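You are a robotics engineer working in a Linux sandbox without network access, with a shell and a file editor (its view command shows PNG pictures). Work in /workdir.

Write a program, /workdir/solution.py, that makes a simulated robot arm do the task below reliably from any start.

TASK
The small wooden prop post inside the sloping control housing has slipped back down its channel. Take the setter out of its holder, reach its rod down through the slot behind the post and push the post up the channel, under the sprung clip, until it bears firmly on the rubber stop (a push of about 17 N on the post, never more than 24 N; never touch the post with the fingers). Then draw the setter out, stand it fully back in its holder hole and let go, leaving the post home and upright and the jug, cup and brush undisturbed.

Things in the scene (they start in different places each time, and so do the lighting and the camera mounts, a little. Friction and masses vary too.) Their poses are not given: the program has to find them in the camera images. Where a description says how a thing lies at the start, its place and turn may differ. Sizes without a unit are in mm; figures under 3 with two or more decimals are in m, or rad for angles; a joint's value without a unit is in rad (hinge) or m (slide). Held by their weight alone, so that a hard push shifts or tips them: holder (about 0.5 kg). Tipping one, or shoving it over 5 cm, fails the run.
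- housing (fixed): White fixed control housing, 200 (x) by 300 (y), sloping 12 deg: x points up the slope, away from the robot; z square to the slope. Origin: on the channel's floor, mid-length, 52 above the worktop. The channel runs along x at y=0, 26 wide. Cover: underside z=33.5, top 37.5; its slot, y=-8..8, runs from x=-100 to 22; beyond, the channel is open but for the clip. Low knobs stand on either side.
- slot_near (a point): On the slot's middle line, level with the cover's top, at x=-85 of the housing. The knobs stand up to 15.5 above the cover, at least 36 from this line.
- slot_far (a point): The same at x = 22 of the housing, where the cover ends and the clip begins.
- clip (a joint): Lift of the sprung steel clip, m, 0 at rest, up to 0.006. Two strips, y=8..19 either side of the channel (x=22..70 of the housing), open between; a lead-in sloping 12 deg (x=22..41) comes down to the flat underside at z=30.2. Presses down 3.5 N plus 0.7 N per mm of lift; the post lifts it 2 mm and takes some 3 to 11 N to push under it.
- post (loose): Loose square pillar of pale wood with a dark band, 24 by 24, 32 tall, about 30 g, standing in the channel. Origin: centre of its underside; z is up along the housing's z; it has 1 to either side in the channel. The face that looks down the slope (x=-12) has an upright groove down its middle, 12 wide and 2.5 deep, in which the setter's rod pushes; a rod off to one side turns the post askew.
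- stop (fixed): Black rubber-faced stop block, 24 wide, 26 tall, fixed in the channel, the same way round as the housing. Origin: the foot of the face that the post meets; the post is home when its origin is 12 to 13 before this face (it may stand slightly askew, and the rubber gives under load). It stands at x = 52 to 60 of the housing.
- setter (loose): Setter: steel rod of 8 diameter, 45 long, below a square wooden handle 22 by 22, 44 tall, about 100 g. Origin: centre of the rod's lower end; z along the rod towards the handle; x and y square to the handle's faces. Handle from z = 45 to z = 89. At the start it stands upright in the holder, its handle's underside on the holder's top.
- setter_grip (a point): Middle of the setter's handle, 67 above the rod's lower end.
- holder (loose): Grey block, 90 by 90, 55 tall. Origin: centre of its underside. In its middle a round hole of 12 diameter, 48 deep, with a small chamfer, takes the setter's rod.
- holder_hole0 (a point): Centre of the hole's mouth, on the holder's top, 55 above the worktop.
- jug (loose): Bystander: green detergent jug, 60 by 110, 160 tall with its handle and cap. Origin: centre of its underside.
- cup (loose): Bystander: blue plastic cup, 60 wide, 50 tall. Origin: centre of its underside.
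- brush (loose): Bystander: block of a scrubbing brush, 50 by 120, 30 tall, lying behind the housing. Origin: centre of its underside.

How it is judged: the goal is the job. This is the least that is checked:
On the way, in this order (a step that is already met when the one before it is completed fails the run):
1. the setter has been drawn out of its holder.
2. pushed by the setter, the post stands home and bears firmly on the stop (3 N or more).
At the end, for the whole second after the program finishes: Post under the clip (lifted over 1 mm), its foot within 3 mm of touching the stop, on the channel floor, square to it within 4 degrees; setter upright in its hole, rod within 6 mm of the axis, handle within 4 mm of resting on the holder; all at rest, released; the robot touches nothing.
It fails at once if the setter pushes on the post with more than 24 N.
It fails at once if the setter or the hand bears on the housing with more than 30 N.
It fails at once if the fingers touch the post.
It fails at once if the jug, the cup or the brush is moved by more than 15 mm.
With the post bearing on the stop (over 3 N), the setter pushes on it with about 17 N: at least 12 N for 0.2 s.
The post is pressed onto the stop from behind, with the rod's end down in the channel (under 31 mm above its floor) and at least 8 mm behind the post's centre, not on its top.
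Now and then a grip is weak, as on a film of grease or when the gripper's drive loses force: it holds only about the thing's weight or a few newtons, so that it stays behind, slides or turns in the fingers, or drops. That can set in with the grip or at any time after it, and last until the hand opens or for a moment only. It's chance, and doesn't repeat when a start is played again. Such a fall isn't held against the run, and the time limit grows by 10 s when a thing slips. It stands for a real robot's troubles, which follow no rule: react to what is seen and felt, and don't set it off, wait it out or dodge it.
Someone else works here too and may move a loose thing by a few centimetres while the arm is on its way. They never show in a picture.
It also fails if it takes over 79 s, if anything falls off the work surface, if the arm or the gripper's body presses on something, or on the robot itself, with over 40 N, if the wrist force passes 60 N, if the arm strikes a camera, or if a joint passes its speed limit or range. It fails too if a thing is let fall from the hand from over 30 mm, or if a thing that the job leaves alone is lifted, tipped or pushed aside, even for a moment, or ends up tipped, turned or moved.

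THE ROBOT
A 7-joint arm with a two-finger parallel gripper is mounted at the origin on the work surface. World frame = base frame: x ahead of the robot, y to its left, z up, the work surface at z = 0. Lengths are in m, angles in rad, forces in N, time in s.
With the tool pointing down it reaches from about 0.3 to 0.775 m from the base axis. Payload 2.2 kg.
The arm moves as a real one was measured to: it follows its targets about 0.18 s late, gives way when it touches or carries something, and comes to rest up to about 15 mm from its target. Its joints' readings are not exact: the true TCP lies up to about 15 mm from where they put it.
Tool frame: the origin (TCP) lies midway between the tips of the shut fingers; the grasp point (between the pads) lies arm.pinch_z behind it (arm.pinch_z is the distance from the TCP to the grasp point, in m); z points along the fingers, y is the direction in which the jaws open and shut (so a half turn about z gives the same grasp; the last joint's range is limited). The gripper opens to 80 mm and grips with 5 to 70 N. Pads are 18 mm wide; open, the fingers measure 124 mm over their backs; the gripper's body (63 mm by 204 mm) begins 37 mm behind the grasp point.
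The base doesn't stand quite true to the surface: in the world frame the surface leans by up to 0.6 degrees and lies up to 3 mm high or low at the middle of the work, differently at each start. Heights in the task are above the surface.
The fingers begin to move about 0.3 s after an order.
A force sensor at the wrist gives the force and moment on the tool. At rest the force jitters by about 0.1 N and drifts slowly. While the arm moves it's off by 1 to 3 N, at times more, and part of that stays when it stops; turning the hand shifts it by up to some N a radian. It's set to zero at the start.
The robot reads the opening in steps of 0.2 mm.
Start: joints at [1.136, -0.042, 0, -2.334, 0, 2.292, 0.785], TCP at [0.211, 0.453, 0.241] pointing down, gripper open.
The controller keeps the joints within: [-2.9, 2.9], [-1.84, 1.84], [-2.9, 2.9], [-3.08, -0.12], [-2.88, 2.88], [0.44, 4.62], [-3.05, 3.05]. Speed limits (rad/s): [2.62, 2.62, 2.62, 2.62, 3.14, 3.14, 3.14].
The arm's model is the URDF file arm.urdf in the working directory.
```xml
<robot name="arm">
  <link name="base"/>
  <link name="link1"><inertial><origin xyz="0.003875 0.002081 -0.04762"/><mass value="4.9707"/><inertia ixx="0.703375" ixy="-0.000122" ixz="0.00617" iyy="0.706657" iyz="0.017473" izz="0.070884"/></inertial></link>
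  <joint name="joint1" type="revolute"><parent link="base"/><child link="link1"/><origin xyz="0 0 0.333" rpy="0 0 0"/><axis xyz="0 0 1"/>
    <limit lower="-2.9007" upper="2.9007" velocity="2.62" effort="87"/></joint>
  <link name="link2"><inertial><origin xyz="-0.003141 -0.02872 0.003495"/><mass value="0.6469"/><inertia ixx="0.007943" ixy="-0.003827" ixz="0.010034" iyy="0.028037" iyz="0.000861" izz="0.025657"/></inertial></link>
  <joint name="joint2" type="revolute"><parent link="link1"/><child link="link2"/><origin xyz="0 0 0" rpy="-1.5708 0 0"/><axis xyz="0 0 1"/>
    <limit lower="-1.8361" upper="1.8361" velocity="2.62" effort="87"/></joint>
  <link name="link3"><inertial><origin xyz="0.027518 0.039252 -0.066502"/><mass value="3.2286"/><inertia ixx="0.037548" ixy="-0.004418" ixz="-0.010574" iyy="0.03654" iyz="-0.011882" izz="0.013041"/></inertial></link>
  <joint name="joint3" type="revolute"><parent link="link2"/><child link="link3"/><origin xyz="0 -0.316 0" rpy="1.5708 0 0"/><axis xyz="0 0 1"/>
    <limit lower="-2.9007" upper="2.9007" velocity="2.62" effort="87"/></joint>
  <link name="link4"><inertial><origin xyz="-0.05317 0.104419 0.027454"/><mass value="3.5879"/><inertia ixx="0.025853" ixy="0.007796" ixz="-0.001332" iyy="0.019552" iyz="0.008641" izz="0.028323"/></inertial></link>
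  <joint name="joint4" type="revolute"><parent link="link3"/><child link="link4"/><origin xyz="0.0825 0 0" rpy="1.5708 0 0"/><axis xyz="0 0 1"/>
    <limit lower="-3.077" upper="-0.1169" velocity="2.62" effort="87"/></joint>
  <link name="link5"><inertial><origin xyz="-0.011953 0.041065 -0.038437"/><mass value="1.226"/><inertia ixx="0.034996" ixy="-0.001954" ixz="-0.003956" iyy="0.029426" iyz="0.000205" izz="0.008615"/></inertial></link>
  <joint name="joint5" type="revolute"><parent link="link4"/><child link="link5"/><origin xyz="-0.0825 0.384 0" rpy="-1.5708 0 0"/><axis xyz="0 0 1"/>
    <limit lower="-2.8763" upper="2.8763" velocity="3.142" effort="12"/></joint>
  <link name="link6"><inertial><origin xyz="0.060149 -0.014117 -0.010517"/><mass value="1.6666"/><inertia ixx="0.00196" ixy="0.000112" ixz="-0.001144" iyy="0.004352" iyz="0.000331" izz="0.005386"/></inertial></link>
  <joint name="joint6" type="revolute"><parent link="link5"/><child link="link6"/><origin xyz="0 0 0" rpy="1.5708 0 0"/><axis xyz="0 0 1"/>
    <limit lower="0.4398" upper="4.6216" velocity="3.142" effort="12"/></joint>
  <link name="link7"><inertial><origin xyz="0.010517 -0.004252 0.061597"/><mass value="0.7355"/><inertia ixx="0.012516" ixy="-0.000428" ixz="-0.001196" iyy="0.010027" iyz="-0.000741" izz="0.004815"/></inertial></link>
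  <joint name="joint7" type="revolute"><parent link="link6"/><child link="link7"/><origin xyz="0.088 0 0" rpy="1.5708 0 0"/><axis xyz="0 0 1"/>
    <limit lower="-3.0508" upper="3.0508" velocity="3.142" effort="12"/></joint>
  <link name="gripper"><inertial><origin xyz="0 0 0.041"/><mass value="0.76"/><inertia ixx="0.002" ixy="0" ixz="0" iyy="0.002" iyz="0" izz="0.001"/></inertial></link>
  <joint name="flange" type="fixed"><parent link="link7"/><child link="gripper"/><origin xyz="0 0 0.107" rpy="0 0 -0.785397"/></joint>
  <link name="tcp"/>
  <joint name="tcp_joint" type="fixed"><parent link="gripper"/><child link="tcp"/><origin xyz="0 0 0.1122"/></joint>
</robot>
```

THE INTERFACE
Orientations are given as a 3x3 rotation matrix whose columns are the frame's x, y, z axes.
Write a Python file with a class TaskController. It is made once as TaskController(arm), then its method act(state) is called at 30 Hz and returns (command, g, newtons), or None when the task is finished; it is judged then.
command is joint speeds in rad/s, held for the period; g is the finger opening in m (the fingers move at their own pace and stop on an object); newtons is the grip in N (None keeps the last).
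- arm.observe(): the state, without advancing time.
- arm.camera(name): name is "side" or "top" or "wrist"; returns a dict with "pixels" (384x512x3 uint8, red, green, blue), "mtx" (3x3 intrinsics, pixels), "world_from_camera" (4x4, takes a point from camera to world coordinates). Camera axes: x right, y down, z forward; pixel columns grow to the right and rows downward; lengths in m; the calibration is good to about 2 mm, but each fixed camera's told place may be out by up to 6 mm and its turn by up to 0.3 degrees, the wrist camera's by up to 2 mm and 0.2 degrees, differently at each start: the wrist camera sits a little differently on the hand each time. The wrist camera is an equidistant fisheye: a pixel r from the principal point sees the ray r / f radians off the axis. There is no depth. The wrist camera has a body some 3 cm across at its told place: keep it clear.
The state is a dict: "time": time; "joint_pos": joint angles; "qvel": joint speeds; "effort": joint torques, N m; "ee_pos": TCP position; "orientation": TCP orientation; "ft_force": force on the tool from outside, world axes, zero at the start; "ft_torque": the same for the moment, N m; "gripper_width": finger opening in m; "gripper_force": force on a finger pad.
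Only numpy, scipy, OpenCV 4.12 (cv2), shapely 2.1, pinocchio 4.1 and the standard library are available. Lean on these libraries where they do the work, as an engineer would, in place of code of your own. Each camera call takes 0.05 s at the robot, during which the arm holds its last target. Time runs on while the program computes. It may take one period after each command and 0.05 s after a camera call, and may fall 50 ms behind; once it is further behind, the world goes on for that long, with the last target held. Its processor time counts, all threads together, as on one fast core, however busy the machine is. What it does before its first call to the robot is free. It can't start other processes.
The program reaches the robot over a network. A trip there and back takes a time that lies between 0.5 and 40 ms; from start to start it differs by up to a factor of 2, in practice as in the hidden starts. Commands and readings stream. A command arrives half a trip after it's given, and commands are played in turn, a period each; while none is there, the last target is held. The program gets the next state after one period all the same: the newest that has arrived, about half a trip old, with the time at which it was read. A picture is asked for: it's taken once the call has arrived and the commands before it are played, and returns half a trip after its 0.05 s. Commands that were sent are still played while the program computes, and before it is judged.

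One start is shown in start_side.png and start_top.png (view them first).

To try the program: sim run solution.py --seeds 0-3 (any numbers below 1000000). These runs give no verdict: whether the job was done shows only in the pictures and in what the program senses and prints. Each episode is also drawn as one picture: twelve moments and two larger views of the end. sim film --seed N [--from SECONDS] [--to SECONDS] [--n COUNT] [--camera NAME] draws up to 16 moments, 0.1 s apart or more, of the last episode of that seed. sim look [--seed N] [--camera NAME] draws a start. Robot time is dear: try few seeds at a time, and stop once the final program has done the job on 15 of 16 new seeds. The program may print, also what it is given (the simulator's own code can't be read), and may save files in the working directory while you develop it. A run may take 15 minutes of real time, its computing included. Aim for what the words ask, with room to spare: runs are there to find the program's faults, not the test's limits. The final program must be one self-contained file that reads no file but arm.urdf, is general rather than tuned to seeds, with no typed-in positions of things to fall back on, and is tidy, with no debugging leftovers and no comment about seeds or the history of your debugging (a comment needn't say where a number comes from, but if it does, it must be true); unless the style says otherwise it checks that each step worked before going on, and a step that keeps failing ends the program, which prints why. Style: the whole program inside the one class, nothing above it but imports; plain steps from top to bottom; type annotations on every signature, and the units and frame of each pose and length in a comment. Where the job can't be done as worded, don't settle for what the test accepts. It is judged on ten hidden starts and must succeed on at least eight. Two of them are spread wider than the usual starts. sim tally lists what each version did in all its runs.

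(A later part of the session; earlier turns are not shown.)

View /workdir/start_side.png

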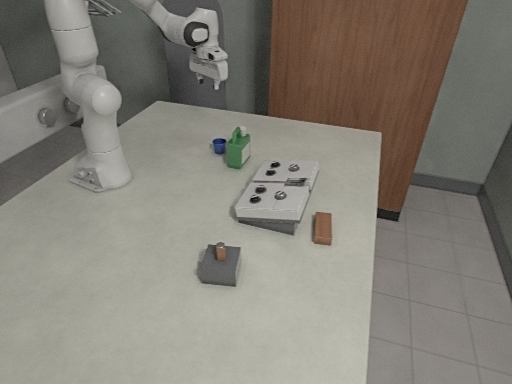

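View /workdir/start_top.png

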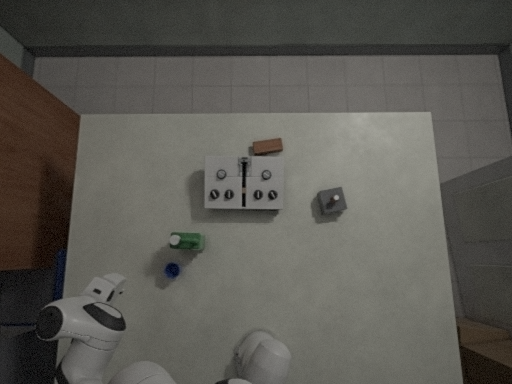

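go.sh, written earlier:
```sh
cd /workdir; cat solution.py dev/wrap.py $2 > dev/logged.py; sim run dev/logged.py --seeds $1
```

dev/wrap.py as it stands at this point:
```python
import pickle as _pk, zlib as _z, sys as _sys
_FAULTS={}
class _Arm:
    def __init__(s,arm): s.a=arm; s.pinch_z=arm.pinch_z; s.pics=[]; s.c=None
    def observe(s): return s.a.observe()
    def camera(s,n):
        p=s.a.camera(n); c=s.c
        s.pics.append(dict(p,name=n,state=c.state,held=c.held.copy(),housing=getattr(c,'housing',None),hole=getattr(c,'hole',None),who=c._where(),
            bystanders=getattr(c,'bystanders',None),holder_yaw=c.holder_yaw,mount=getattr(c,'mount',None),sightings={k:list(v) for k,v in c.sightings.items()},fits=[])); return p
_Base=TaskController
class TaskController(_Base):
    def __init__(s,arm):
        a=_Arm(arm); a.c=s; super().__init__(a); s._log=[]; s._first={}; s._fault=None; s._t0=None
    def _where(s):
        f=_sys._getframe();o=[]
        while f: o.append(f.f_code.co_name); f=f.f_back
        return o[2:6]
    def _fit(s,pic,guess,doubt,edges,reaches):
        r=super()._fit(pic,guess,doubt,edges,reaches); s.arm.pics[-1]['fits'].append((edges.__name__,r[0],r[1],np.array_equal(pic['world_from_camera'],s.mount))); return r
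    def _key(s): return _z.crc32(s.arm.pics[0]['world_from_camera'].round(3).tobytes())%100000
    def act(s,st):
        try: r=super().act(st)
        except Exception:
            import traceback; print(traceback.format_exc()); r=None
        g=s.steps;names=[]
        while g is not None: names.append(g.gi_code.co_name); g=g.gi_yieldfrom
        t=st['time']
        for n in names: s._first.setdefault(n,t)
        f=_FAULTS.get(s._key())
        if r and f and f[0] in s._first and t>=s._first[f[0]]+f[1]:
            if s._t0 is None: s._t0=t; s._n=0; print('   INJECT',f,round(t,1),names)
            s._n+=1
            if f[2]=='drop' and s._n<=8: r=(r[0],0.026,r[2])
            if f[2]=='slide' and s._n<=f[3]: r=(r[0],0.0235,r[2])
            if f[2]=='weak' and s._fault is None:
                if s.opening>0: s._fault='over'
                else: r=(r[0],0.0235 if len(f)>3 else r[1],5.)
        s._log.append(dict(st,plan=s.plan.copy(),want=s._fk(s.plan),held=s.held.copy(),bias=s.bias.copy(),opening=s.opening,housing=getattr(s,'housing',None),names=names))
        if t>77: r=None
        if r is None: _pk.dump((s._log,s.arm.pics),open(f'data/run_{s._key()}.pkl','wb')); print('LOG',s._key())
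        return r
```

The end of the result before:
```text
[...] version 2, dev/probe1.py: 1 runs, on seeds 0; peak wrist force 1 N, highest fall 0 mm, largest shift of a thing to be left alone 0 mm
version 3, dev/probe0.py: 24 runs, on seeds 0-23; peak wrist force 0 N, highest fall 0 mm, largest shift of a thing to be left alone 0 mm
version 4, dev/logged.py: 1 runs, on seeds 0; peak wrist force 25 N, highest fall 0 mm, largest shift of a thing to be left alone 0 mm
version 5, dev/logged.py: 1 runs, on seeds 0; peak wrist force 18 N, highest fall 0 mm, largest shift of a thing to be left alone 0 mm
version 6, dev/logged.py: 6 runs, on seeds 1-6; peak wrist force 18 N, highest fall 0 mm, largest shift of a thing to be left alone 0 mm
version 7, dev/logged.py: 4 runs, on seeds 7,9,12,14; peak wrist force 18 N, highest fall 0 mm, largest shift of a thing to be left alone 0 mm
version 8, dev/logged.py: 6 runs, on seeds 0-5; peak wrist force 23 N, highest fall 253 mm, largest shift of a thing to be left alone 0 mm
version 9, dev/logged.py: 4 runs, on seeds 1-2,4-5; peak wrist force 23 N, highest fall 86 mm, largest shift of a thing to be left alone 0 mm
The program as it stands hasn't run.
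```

```bash
cd /workdir && sed -i 's/if t>77: r=None/if t>77.5: r=None/' dev/wrap.py && sed -n 705,735p solution.py && bash dev/go.sh 1,2,4,5 dev/f1.py
```

```text
            return False
        turn, size = np.unravel_index(scores.argmax(), scores.shape)
        guess = self._pose(centre, yaws[turn]) @ self._pose([*0.0005 * shifts[pairs[turn, :, size].argmax(axis=-1)], 0])
        guess[:3, 3] = eye + (guess[:3, 3] - eye) * 90 / (90 + size - spread)
        top = self._fit(picture, guess, np.array([0.002, 0.002, 0.003, 0.01, 0.01, 0.03]), self._holder_edges, (2, 2))[0]
        sightings.append((top[2, 3], -top[1, 2], top[0, 2]))
        height, *lean = np.median(sightings, axis=0)
        mouth = eye + (top[:3, 3] - eye) * (height - eye[2]) / (top[2, 3] - eye[2])
        self.hole, self.holder_yaw = self._nudge(np.eye(4), np.r_[mouth, lean, 0]), self._yaw(top)
        return True

    def _see_held(self, picture: Picture, doubt: np.ndarray) -> np.ndarray:
        """Handle pose in the tool frame, seen between the fingers; doubt as in _fit."""
        if self.state["gripper_width"] < 0.015:
            raise self.Dropped("the fingers are empty")
        picture = picture | {"world_from_camera": self.mount}
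        if self._aslant():
            # Held aslant, the handle shows neither its cap nor its pitch, so only a shift is measured.
            pose, share = self._fit(picture, self.held, doubt * [0.5, 1, 1, 1, 0.02, 0.2], self._handle_edges, (12, 8, 4, 2))
            return pose if share > 0.45 else self.held
        pose, share = self._fit(picture, self.held, doubt, self._handle_edges, (8, 4, 2))
        if share < 0.6:
            guess = self._match_handle(picture, self.held, np.array([0.02, 0, 0.032, 0, 0.9, 0]))
            moved = self._fit(picture, guess, np.maximum(doubt, 0.005), self._handle_edges, (8, 4, 2))
            pose, share = moved if moved[1] > share + 0.1 else (pose, share)
        if share > 0.3 and np.linalg.norm(pose[:3, 3]) < 0.036:
            return pose
        if self.state["gripper_force"] < 1:
            raise self.Dropped("the setter is neither seen nor felt in the fingers")
        return self.held

seed 1: ran (54.79 s, 0.06 s of it while the program computed)
  peaks (forces smoothed over 0.04 s; joint_speed as a share of its limit): {'wrist_N': 8.19, 'joint_speed': 0.48}
  printed:
     10.6 s  setter drawn out of its holder
       INJECT ('_push_post', 1.2, 'drop') 11.8 ['_job', '_push_post', '_travel']
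     13.2 s  the fingers are empty
     17.4 s  picking the setter up at 90 degrees to its rod
     31.8 s  picking the setter up at 90 degrees to its rod
     43.4 s  picking the setter up at 90 degrees to its rod
     53.5 s  giving up: cannot get a grip from which to stand the setter up
    LOG 15544
seed 2: ran (57.78 s)
  peaks (forces smoothed over 0.04 s; joint_speed as a share of its limit): {'wrist_N': 8.5, 'joint_speed': 0.57}
  printed:
      8.9 s  setter drawn out of its holder
       INJECT ('_enter_slot', 0.1, 'drop') 10.7 ['_job', '_push_post', '_enter_slot', '_wait']
     11.8 s  the fingers are empty
     16.4 s  picking the setter up at 90 degrees to its rod
     35.3 s  picking the setter up at 90 degrees to its rod
     46.7 s  picking the setter up at 90 degrees to its rod
     56.5 s  giving up: cannot get a grip from which to stand the setter up
    LOG 22229
seed 4: ran (73.64 s, 0.33 s of it while the program computed)
  peaks (forces smoothed over 0.04 s; joint_speed as a share of its limit): {'wrist_N': 17.67, 'joint_speed': 0.52}
  printed:
      9.4 s  setter drawn out of its holder
     22.2 s  push ended at x = 34.7 mm with 16.7 N
     24.0 s  the post's front is at x = 58.0 mm: home
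       INJECT ('_put_back', 0.3, 'drop') 24.3 ['_job', '_put_back', '_travel']
     26.1 s  the fingers are empty
     29.6 s  picking the setter up at 90 degrees to its rod
     41.3 s  picking the setter up at 90 degrees to its rod
     53.0 s  picking the setter up at 45 degrees to its rod
     68.9 s  rod 48.7 mm down the hole: letting go
     72.2 s  done: the post is home and the setter stands in its holder
    LOG 46586
seed 5: ran (57.94 s, 0.23 s of it while the program computed)
  peaks (forces smoothed over 0.04 s; joint_speed as a share of its limit): {'wrist_N': 18.03, 'joint_speed': 0.76}
  printed:
      8.9 s  setter drawn out of its holder
     21.9 s  push ended at x = 28.9 mm with 16.6 N
     23.7 s  the post's front is at x = 53.5 mm: home
       INJECT ('_put_back', 2.6, 'drop') 26.3 ['_job', '_put_back', '_line_up_with_hole', '_move']
     27.6 s  the fingers are empty
     31.7 s  picking the setter up at 45 degrees to its rod
     45.4 s  the rod missed the hole
     48.1 s  the rod missed the hole
     53.3 s  rod 45.8 mm down the hole: letting go
     56.5 s  done: the post is home and the setter stands in its holder
    LOG 480
seed 1 drawn, picture: /workdir/pics/film_53_1.png
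seed 2 drawn, picture: /workdir/pics/film_53_2.png
seed 4 drawn, picture: /workdir/pics/film_53_4.png
seed 5 drawn, picture: /workdir/pics/film_53_5.png
4 run
```

```bash
cd /workdir && mkdir -p data/f3 && cp data/run_{15544,22229,46586,480}.pkl data/f3/ && cat dev/v_rec.py dev/replay.py && python3 dev/v_rec.py 15544 22229 46586 480
```

View /workdir/pics/film_53_1.png

```text
from replay import *
o=[]
for k in sys.argv[1:]:
    l,p=load(k);on=False
    for x in p:
        on|='_pick_up_fallen' in x['who']
        if not on: continue
        c=ctl(x);hand=x['world_from_camera']@np.linalg.inv(x['mount'])
        fs=[q for q in x['fits'] if q[0]=='_handle_edges'];ps=[((hand@q[1] if q[3] else q[1]),(0,255,255)) for q in fs[-1:]]
        if len(fs)>=4: q=max(fs[-5:],key=lambda q:q[2]+c._rod_evidence(x,q[1]));ps=[(q[1],(0,255,0))]
        im=draw(c,x,ps,1)[:,30:-30].copy();cv2.putText(im,f"{k[-9:]} {x['state']['time']:.1f} {x['who'][1]} "+' '.join(f'{q[2]:.1f}' for q in x['fits']),(2,12),0,.45,(0,0,255));o.append(im)
for i in range(0,len(o),16): sheet(o[i:i+16],4,f'r{i//16}.png')
print(len(o))
import sys,pickle,glob;sys.path.insert(0,'dev');sys.path.insert(0,'.')
import numpy as np,cv2
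from solution import TaskController as B
np.set_printoptions(precision=2,suppress=True,linewidth=200)
class A: pinch_z=.0088
def load(k): return pickle.load(open(f'data/run_{k}.pkl' if '/' not in str(k) else k,'rb'))
def ctl(x):
    c=B(A);c.state=x['state'];c.held=x['held'];c.housing=x['housing'];c.hole=x['hole'];c.bystanders=x['bystanders'];c.holder_yaw=x['holder_yaw'];c.mount=x['mount'];c.sightings={k:list(v) for k,v in x['sightings'].items()} if isinstance(x['sightings'],dict) else dict(upright=list(x['sightings']),aslant=[]);c.plan=np.array(x['state']['joint_pos']);x['fisheye']=True
    return c
def draw(c,x,poses,k=2,size=None):
    im=cv2.resize(x['pixels'][...,::-1],None,fx=k,fy=k,interpolation=cv2.INTER_CUBIC);f=lambda u:np.round(u*k+(k-1)/2).astype('i4');x=dict(x,fisheye=True)
    for T,col in poses:
        cv2.polylines(im,[cv2.convexHull(f(c._project(x,T,c.wood)))],True,col);cv2.polylines(im,[f(c._project(x,T,np.array([[0,0,-.022],[0,0,-.067]])))],False,col)
    return im
def sheet(o,n,fn='m.png'):
    o=list(o)
    while len(o)%n:o.append(o[0]*0)
    cv2.imwrite(fn,np.vstack([np.hstack(o[i:i+n]) for i in range(0,len(o),n)]))
42
```

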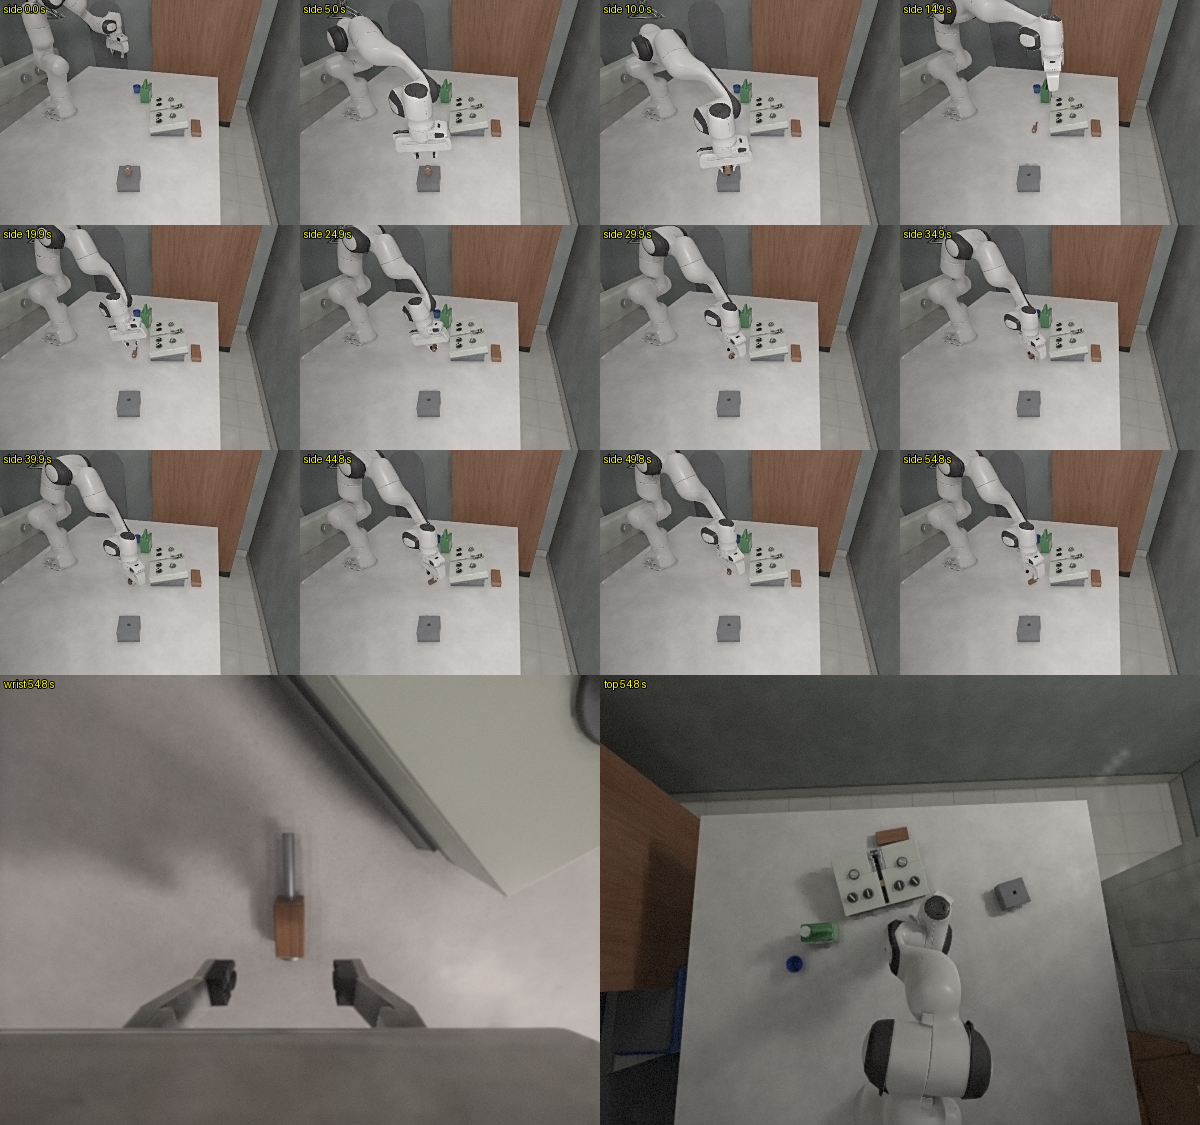

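```bash
cd /workdir && cat > dev/t_fl.py <<'E'
from replay import *
for k in sys.argv[1:]:
    l,p=load(k)
    for x in p:
        if x['who'][0]=='_look' and x['who'][1]=='_pick_up_fallen' and x['fits']:
            c=ctl(x)
            try: h,flat=c._see_fallen(x)
            except Exception as e: print(k,e);continue
            s=[]
            for lift in (.004,.011):
              for sl in (45,55):
                for face in np.radians([0,90,180,270]):
                    g=c._pose([0,0,lift])@h@c._pose([0,0,0],face)@np.linalg.inv(c._slanted_grip(sl))
                    if abs(g[2,1])<.3 and g[2,2]<-.4:
                        q=c._posture(g); s.append(f"\n      {lift} {sl} clr {1000*c._clearance(g,.005):.1f} q {q} ok {c._can_reach(g)}")
            print(k,round(x['state']['time'],1),'flat',flat,h[:3,3]*1000,'axis',h[:3,2],'table',round(1000*(c.hole[2,3]-.055),1),[round(f[2],2) for f in x['fits']],*s)
E
python3 dev/t_fl.py 15544 22229 46586 480
```

View /workdir/r0.png

```text
15544 17.4 flat True [497.22 -79.49  15.45] axis [ 0.1  -0.99 -0.  ] table 10.2 [0.98, 0.98] 
      0.004 45 clr -59.6 q [-0.37  0.65  0.01 -2.04  0.81  2.1  -1.89] ok False 
      0.004 55 clr -51.4 q [-0.32  0.59  0.02 -2.12  0.76  2.28 -1.82] ok False 
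      0.011 45 clr -52.6 q [-0.37  0.64  0.01 -2.05  0.81  2.09 -1.88] ok False 
      0.011 55 clr -44.4 q [-0.32  0.57  0.01 -2.13  0.75  2.28 -1.81] ok False
15544 31.8 flat True [493.3  -97.02  15.62] axis [-0.52 -0.85 -0.  ] table 10.2 [0.9, 0.96] 
      0.004 45 clr -3.2 q [-0.39  0.55  0.03 -2.26  1.4   2.37 -1.88] ok False 
      0.004 55 clr -3.0 q [-0.32  0.52  0.04 -2.28  1.31  2.55 -1.74] ok False 
      0.011 45 clr 3.8 q [-0.39  0.53  0.03 -2.27  1.4   2.37 -1.86] ok True 
      0.011 55 clr 4.0 q [-0.32  0.5   0.03 -2.29  1.3   2.54 -1.72] ok True
15544 43.4 flat True [ 491.51 -103.82   14.18] axis [-0.55 -0.84 -0.  ] table 10.2 [0.9, 0.9] 
      0.004 45 clr -4.6 q [-0.4   0.55  0.03 -2.26  1.43  2.38 -1.88] ok False 
      0.004 55 clr -4.4 q [-0.33  0.52  0.04 -2.28  1.33  2.56 -1.75] ok False 
      0.011 45 clr 2.4 q [-0.4   0.53  0.03 -2.27  1.42  2.38 -1.87] ok True 
      0.011 55 clr 2.6 q [-0.33  0.5   0.03 -2.29  1.32  2.55 -1.73] ok True
22229 16.4 flat True [471.82 -20.    13.37] axis [ 0.99  0.11 -0.  ] table 8.2 [0.86, 1.0] 
      0.004 45 clr -56.0 q [-0.01  0.76 -0.   -1.8  -0.09  1.78 -2.43] ok False 
      0.004 55 clr -47.5 q [-0.02  0.66 -0.   -1.97 -0.08  2.02 -2.43] ok False 
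      0.011 45 clr -49.0 q [-0.01  0.75 -0.   -1.8  -0.09  1.77 -2.43] ok False 
      0.011 55 clr -40.5 q [-0.02  0.64 -0.   -1.97 -0.08  2.01 -2.43] ok False
22229 35.3 flat True [403.33  -0.91  13.52] axis [ 0.23  0.97 -0.  ] table 8.2 [0.88, 0.9] 
      0.004 45 clr -3.4 q [ 0.24  0.5  -0.01 -2.37 -0.9   2.21 -2.67] ok False 
      0.004 55 clr -3.1 q [ 0.16  0.43 -0.01 -2.44 -0.89  2.4  -2.73] ok False 
      0.011 45 clr 3.6 q [ 0.24  0.47 -0.01 -2.38 -0.89  2.2  -2.68] ok True 
      0.011 55 clr 3.9 q [ 0.16  0.41 -0.01 -2.45 -0.88  2.39 -2.74] ok True
22229 46.7 flat True [402.95  -0.76  13.21] axis [0.21 0.98 0.  ] table 8.2 [0.88, 0.9] 
      0.004 45 clr -3.6 q [ 0.24  0.49 -0.01 -2.37 -0.92  2.21 -2.67] ok False 
      0.004 55 clr -3.4 q [ 0.16  0.43 -0.01 -2.45 -0.91  2.4  -2.73] ok False 
      0.011 45 clr 3.4 q [ 0.24  0.47 -0.01 -2.38 -0.91  2.21 -2.68] ok True 
      0.011 55 clr 3.6 q [ 0.16  0.41 -0.01 -2.45 -0.9   2.39 -2.74] ok True
46586 29.6 flat False [608.07 -22.48  96.62] axis [-0.96  0.19 -0.23] table 10.6 [0.45, 0.36, 0.45, 0.86, 0.55, 0.48]
46586 41.3 flat True [497.01   7.89  15.07] axis [-1.   -0.01 -0.  ] table 10.6 [0.86, 0.91] 
      0.004 45 clr -4.2 q [ 0.03  0.78 -0.01 -2.56  0.    4.13  0.8 ] ok False 
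      0.004 55 clr -4.0 q [ 0.02  0.66 -0.01 -2.58 -0.    3.85  0.79] ok False 
      0.011 45 clr 2.8 q [ 0.03  0.76 -0.01 -2.57  0.    4.12  0.8 ] ok True 
      0.011 55 clr 3.0 q [ 0.02  0.64 -0.01 -2.59 -0.    3.84  0.79] ok True
46586 53.0 flat True [502.03  -2.64  18.47] axis [-1.    0.01 -0.  ] table 10.6 [0.88, 0.94] 
      0.004 45 clr -0.7 q [ 0.01  0.77 -0.02 -2.55  0.    4.11  0.8 ] ok True 
      0.004 55 clr -0.5 q [ 0.01  0.65 -0.01 -2.57 -0.    3.83  0.8 ] ok True 
      0.011 45 clr 6.3 q [ 0.01  0.75 -0.02 -2.57  0.    4.1   0.8 ] ok True 
      0.011 55 clr 6.5 q [ 0.01  0.63 -0.01 -2.58 -0.    3.82  0.8 ] ok True
480 31.7 flat True [507.55 531.65  21.07] axis [-0.48 -0.88 -0.  ] table 10.7 [1.0, 1.0] 
      0.004 45 clr 1.8 q [ 0.68  0.96  0.24 -1.46  2.13  3.1  -1.67] ok True 
      0.004 55 clr 2.0 q [ 0.71  0.93  0.23 -1.64  1.05  3.17 -0.55] ok True 
      0.011 45 clr 8.8 q [ 0.68  0.95  0.24 -1.47  2.11  3.1  -1.64] ok True 
      0.011 55 clr 9.0 q [ 0.72  0.91  0.21 -1.65  1.04  3.16 -0.53] ok True
```

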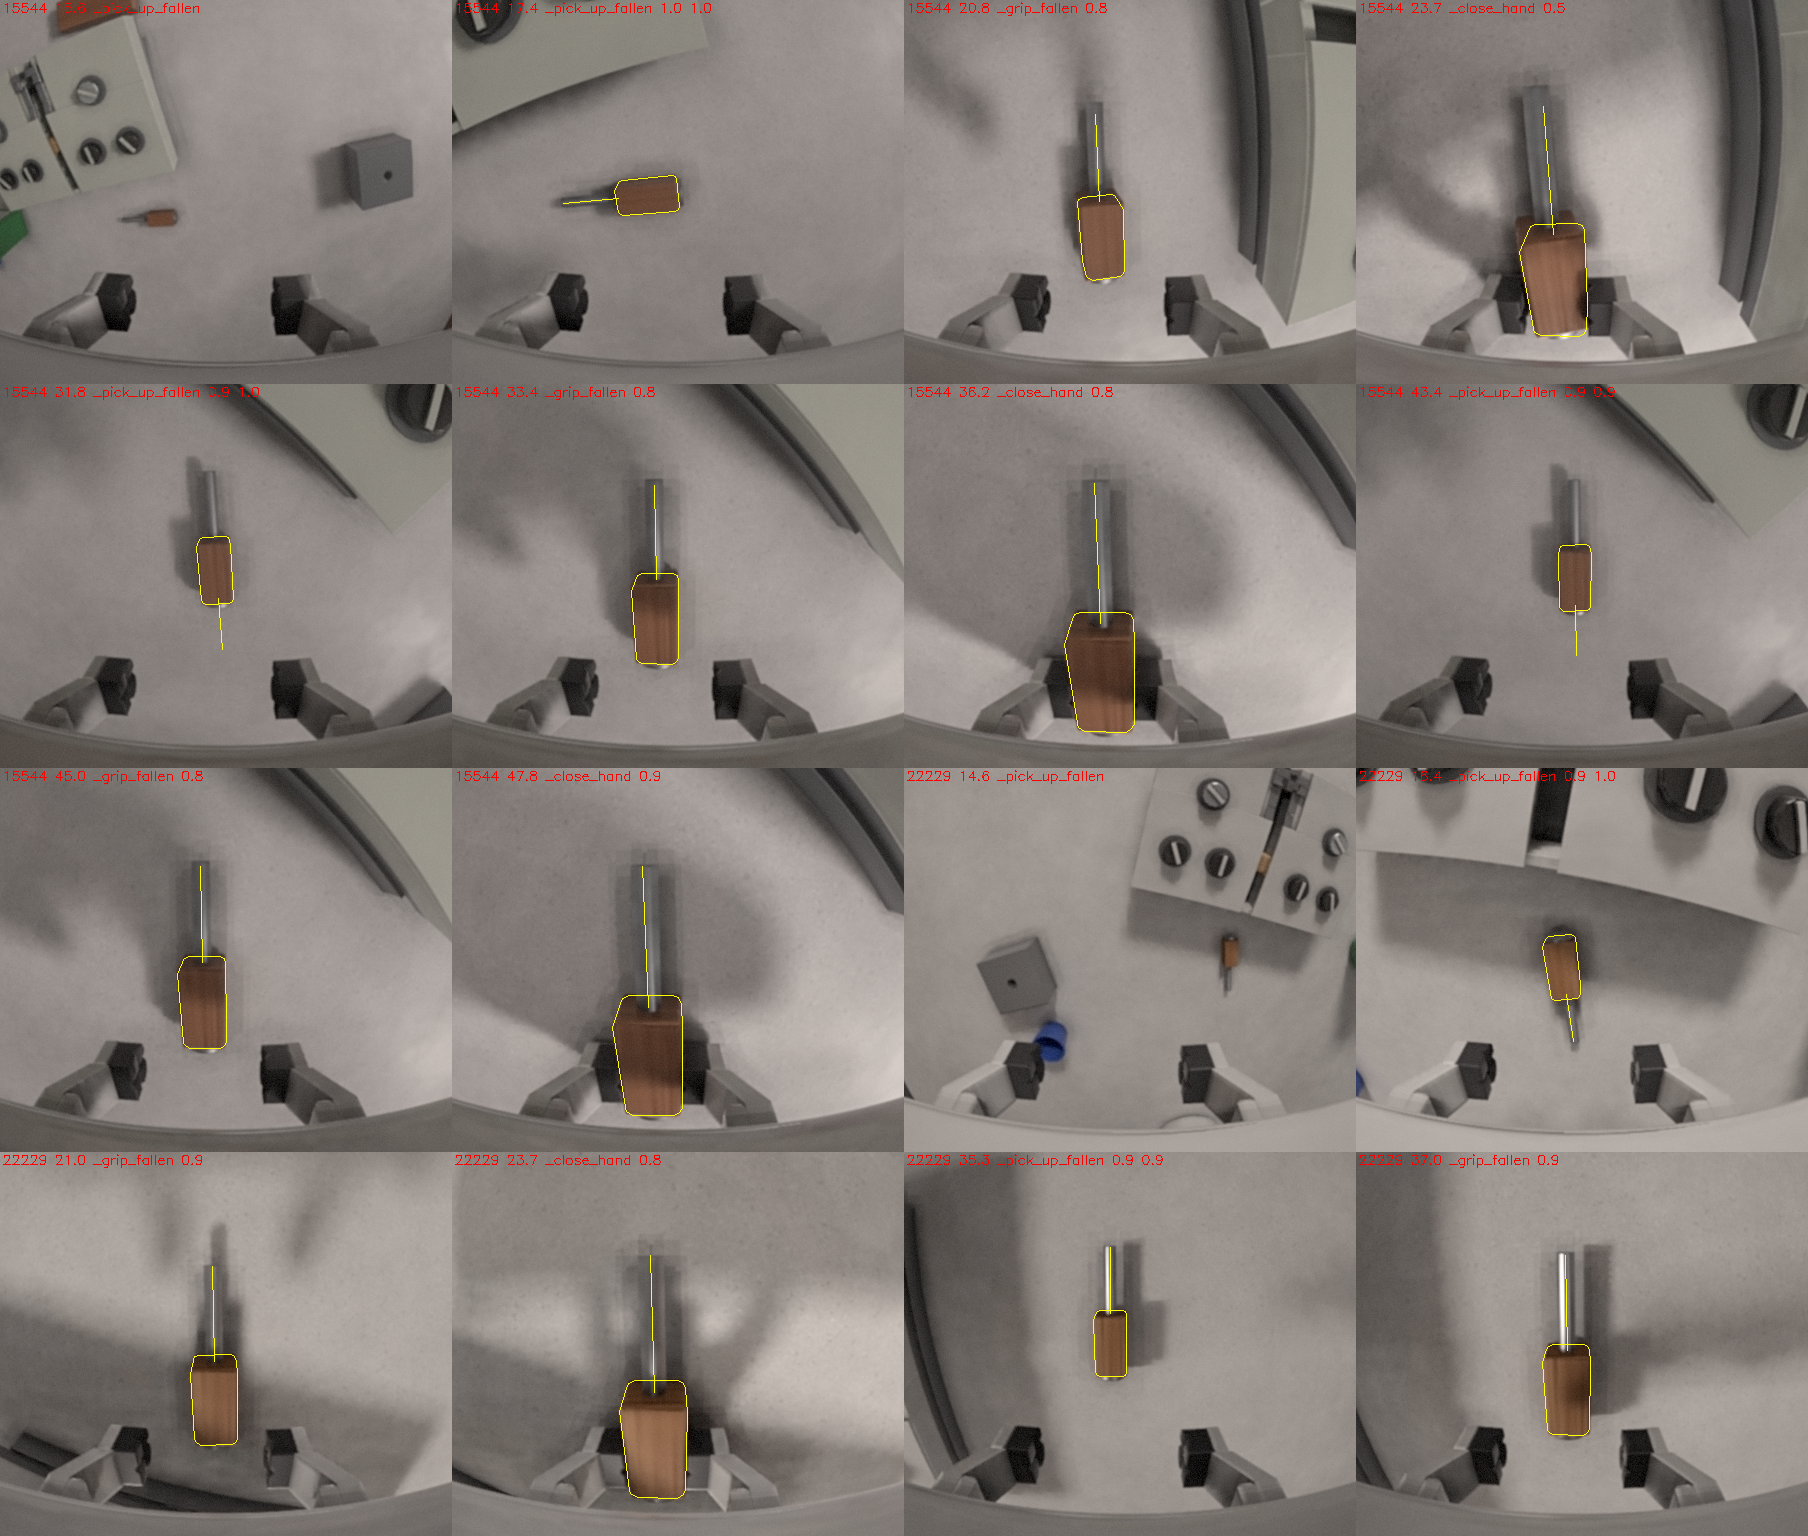

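```bash
cd /workdir && cat dev/sum.py && python3 dev/sum.py 22229 46586 480 | cut -c1-220 | head -120
```

View /workdir/r1.png

View /workdir/r2.png

```text
import sys,pickle,numpy as np
np.set_printoptions(precision=1,suppress=True,linewidth=200)
for k in sys.argv[1:]:
    l,p=pickle.load(open(f'data/run_{k}.pkl','rb'));print('==',k,'end',l[-1]['time']);last=None;o=[]
    for x in l:
        n=x['names'][1:3]
        if n!=last and n[-1:] not in(['_wait'],['_settle']): o.append(f"{x['time']:.1f} {'/'.join(n)}");last=n
    print(' | '.join(o))
    for x in p:
        if x['fits']: print(f"  {x['state']['time']:.1f}",x['who'][1],' '.join(f"{f[0][1:4]}{'*'*f[3]} {f[2]:.2f} {f[1][:3,3]*1000}" for f in x['fits']))
== 22229 end 56.475
0.0 _inspect_holder/_travel | 1.9 _take_setter/_move | 6.2 _take_setter/_close_hand | 7.3 _take_setter/_shift | 8.9 _push_post/_travel | 10.6 _push_post/_enter_slot | 11.8 _pick_up_fallen/_travel | 16.4 _pick_up_fallen/_
  0.0 _survey hou 1.00 [649.  -30.9  52.5]
  1.9 _inspect_holder han 0.54 [443.9 307.   77. ] hol 0.67 [444.4 309.2  63.2] han 0.79 [443.9 308.8  85.2]
  3.7 _take_setter han 0.76 [443.3 310.6  85.2] hol 0.82 [444.6 311.7  64.4] han 0.92 [443.1 310.8  85.8]
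  4.8 _take_setter han 0.98 [442.3 311.5  85.8] hol 0.62 [442.8 310.4  59.9] han 0.95 [442.4 311.2  85.2]
  6.2 _take_setter han 0.96 [441.5 312.1  85.2]
  7.3 _close_hand han* 0.96 [ 2.4  0.8 -9.9]
  8.0 _take_setter han* 0.90 [ 2.3  0.8 -9.6]
  10.7 _enter_slot hou 0.79 [653.1 -36.3  63.3] han* 0.96 [  2.5   1.  -10.3]
  11.8 _enter_slot hou 0.84 [652.3 -35.1  62.8]
  16.4 _pick_up_fallen han 0.86 [471.1 -20.   12.2] han 1.00 [471.8 -20.   13.4]
  21.0 _grip_fallen han 0.93 [478.1 -15.6  16.6]
  23.7 _close_hand han* 0.81 [ 1.1  0.9 -5.2]
  35.3 _pick_up_fallen han 0.88 [402.7  -2.2  16. ] han 0.90 [403.3  -0.9  13.5]
  37.0 _grip_fallen han 0.91 [402.3   0.8  14.2]
  39.8 _close_hand han* 0.72 [ 0.6  0.8 -6.5]
  46.7 _pick_up_fallen han 0.88 [402.5  -2.1  15.4] han 0.90 [403.   -0.8  13.2]
  48.4 _grip_fallen han 0.91 [401.7   0.5  14.6]
  51.2 _close_hand han* 0.71 [ 0.1  0.8 -6.1]
== 46586 end 72.1917
0.0 _inspect_holder/_travel | 2.4 _take_setter/_move | 6.7 _take_setter/_close_hand | 7.8 _take_setter/_shift | 9.4 _push_post/_travel | 11.4 _push_post/_enter_slot | 14.6 _push_post/_press | 23.1 _push_post/_move | 24.0
  0.0 _survey hou 1.00 [658.1 -28.8  51.6]
  2.4 _inspect_holder han 0.55 [615.2 283.4  77. ] hol 0.65 [615.6 286.1  65.8] han 0.96 [614.8 286.3  87.8]
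  4.2 _take_setter han 0.90 [613.1 286.4  87.8] hol 0.77 [613.9 286.7  65.6] han 0.90 [613.1 286.4  87.7]
  5.3 _take_setter han 0.84 [612.3 287.3  87.7] hol 0.73 [612.9 287.6  65.5] han 0.90 [612.2 287.3  87.6]
  6.7 _take_setter han 0.82 [611.6 288.   87.6]
  7.8 _close_hand han* 0.93 [-0.3  1.2 -7.6]
  8.6 _take_setter han* 0.89 [-0.3  1.2 -7.1]
  11.5 _enter_slot hou 0.85 [673.1 -30.7  64.9] han* 0.89 [-0.2  1.1 -7.7]
  12.6 _enter_slot hou 0.77 [672.6 -29.9  64.5] han* 0.91 [-0.4  1.1 -7.4]
  14.6 _grip_fit_for_work han* 0.86 [-0.5  1.  -7.2]
  14.9 _press hou 0.70 [672.  -29.2  64.3] han* 0.89 [-0.4  1.1 -7.3]
  15.7 _press hou 0.66 [672.  -29.7  64.2] han* 0.86 [-0.5  1.1 -7. ]
  16.3 _press hou 0.62 [672.1 -30.3  63.9] han* 0.88 [-0.7  1.  -6.6]
  16.9 _press hou 0.56 [672.1 -30.9  63.7] han* 0.89 [-0.8  1.1 -6.6]
  17.5 _press hou 0.52 [672.1 -31.5  63.7] han* 0.84 [-0.7  1.  -6.8]
  18.5 _press hou 0.55 [672.2 -32.3  63.3] han* 0.89 [-0.5  1.1 -7. ]
  23.1 _grip_fit_for_work han* 0.91 [-0.7  1.1 -6.7]
  24.0 _push_post hou 0.73 [672.2 -33.3  63.3]
  29.6 _pick_up_fallen han 0.45 [608.5 -20.2  97.9] han 0.36 [608.2 -20.2  98.4] han 0.45 [608.6 -20.2  97.7] han 0.86 [608.1 -22.5  96.6] han 0.55 [607.9 -23.3  96.2] han 0.48 [613.6 -22.1 116.8]
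  31.8 _grip_fallen han 0.76 [607.  -18.2  99.6]
  34.6 _close_hand han* 0.33 [ 0.3  3.2 -5.5]
  41.3 _pick_up_fallen han 0.86 [497.    7.9  15.1] han 0.91 [497.7   7.8  16.2]
  43.0 _grip_fallen han 0.84 [497.6   9.3  18.4]
  45.8 _close_hand han* 0.83 [-0.4  0.7 -5.2]
  53.0 _pick_up_fallen han 0.88 [502.   -2.6  18.5] han 0.94 [501.4  -2.6  17.5]
  55.8 _grip_fallen han 1.00 [500.4   5.6  19.1]
  58.6 _close_hand han* 0.87 [-0.8  0.7 -4.6]
  63.8 _line_up_with_hole han* 0.78 [-1.9  0.6 -3.6] hol 0.68 [616.7 286.7  67.5]
  64.7 _line_up_with_hole han* 0.78 [-1.6  0.6 -3.8] hol 0.74 [616.4 286.1  66.4]
  72.2 _inspect_holder han 1.00 [617.9 286.3  89. ] hol 0.65 [617.  285.2  64.9] han 1.00 [617.8 285.9  87.6]
== 480 end 56.5083
0.0 _inspect_holder/_travel | 1.9 _take_setter/_move | 6.2 _take_setter/_close_hand | 7.3 _take_setter/_shift | 8.9 _push_post/_travel | 11.3 _push_post/_enter_slot | 14.4 _push_post/_press | 22.8 _push_post/_move | 23.7
  0.0 _survey hou 0.99 [657.6 -40.   52.3]
  1.9 _inspect_holder han 0.71 [463.4 391.7  77. ] hol 0.85 [464.  395.1  65.8] han 0.96 [463.1 394.3  87.7]
  3.7 _take_setter han 0.90 [461.1 394.2  87.8] hol 0.98 [462.6 394.7  65.6] han 0.98 [461.3 394.2  87.7]
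  4.8 _take_setter han 0.88 [459.9 395.2  87.7] hol 0.86 [461.4 395.1  65.4] han 0.92 [460.1 395.1  87.6]
  6.2 _take_setter han 0.98 [459.1 395.6  87.7]
  7.3 _close_hand han* 0.88 [-2.1  1.3 -7.4]
  8.0 _take_setter han* 0.88 [-2.1  1.3 -7. ]
  11.4 _enter_slot hou 0.78 [671.1 -41.5  62.3] han* 0.76 [-2.9  1.  -6.4]
  12.4 _enter_slot hou 0.73 [670.4 -40.5  62. ] han* 0.72 [-3.5  0.9 -5.5]
  14.4 _grip_fit_for_work han* 0.76 [-3.   0.9 -5.9]
  14.8 _press hou 0.65 [669.9 -39.7  61.7] han* 0.78 [-3.3  0.9 -5.5]
  15.5 _press hou 0.62 [669.8 -40.1  61.5] han* 0.76 [-3.2  1.  -5.7]
  16.1 _press hou 0.62 [669.8 -40.6  61.4] han* 0.76 [-3.   1.  -6.1]
  16.7 _press hou 0.64 [669.9 -41.1  61.2] han* 0.82 [-3.3  1.  -5.6]
  17.4 _press hou 0.60 [670.1 -41.7  61.2] han* 0.82 [-2.9  1.  -6.1]
  18.1 _press hou 0.64 [670.2 -42.3  61.1] han* 0.74 [-3.  1. -6.]
  22.8 _grip_fit_for_work han* 0.76 [-3.   1.  -5.8]
  23.7 _push_post hou 0.72 [670.6 -43.2  61.1]
  26.3 _line_up_with_hole han* 0.74 [-3.4  1.  -5.6] hol 0.84 [463.6 395.1  65.8]
  31.7 _pick_up_fallen han 1.00 [507.6 531.7  21.1] han 1.00 [507.6 531.7  21.1]
  35.9 _grip_fallen han 0.93 [505.9 530.2  19.1]
  38.7 _close_hand han* 0.74 [-2.5  1.2 -5.9]
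  42.7 _line_up_with_hole han* 0.72 [-1.7  0.9 -3.6] hol 0.70 [465.9 394.7  64.5]
  43.7 _line_up_with_hole han* 0.70 [-2.5  0.9 -5.2] hol 0.68 [464.9 395.1  64.4]
  46.4 _line_up_with_hole han* 0.72 [-2.8  0.9 -4.8] hol 0.69 [464.9 395.   64.4]
  49.2 _line_up_with_hole han* 0.61 [-2.5  1.  -5.4] hol 0.68 [465.1 394.9  64.3]
  56.5 _inspect_holder han 0.96 [464.7 392.9  86.4] hol 0.89 [464.7 394.8  65.8] han 0.98 [465.1 393.3  87.8]
```

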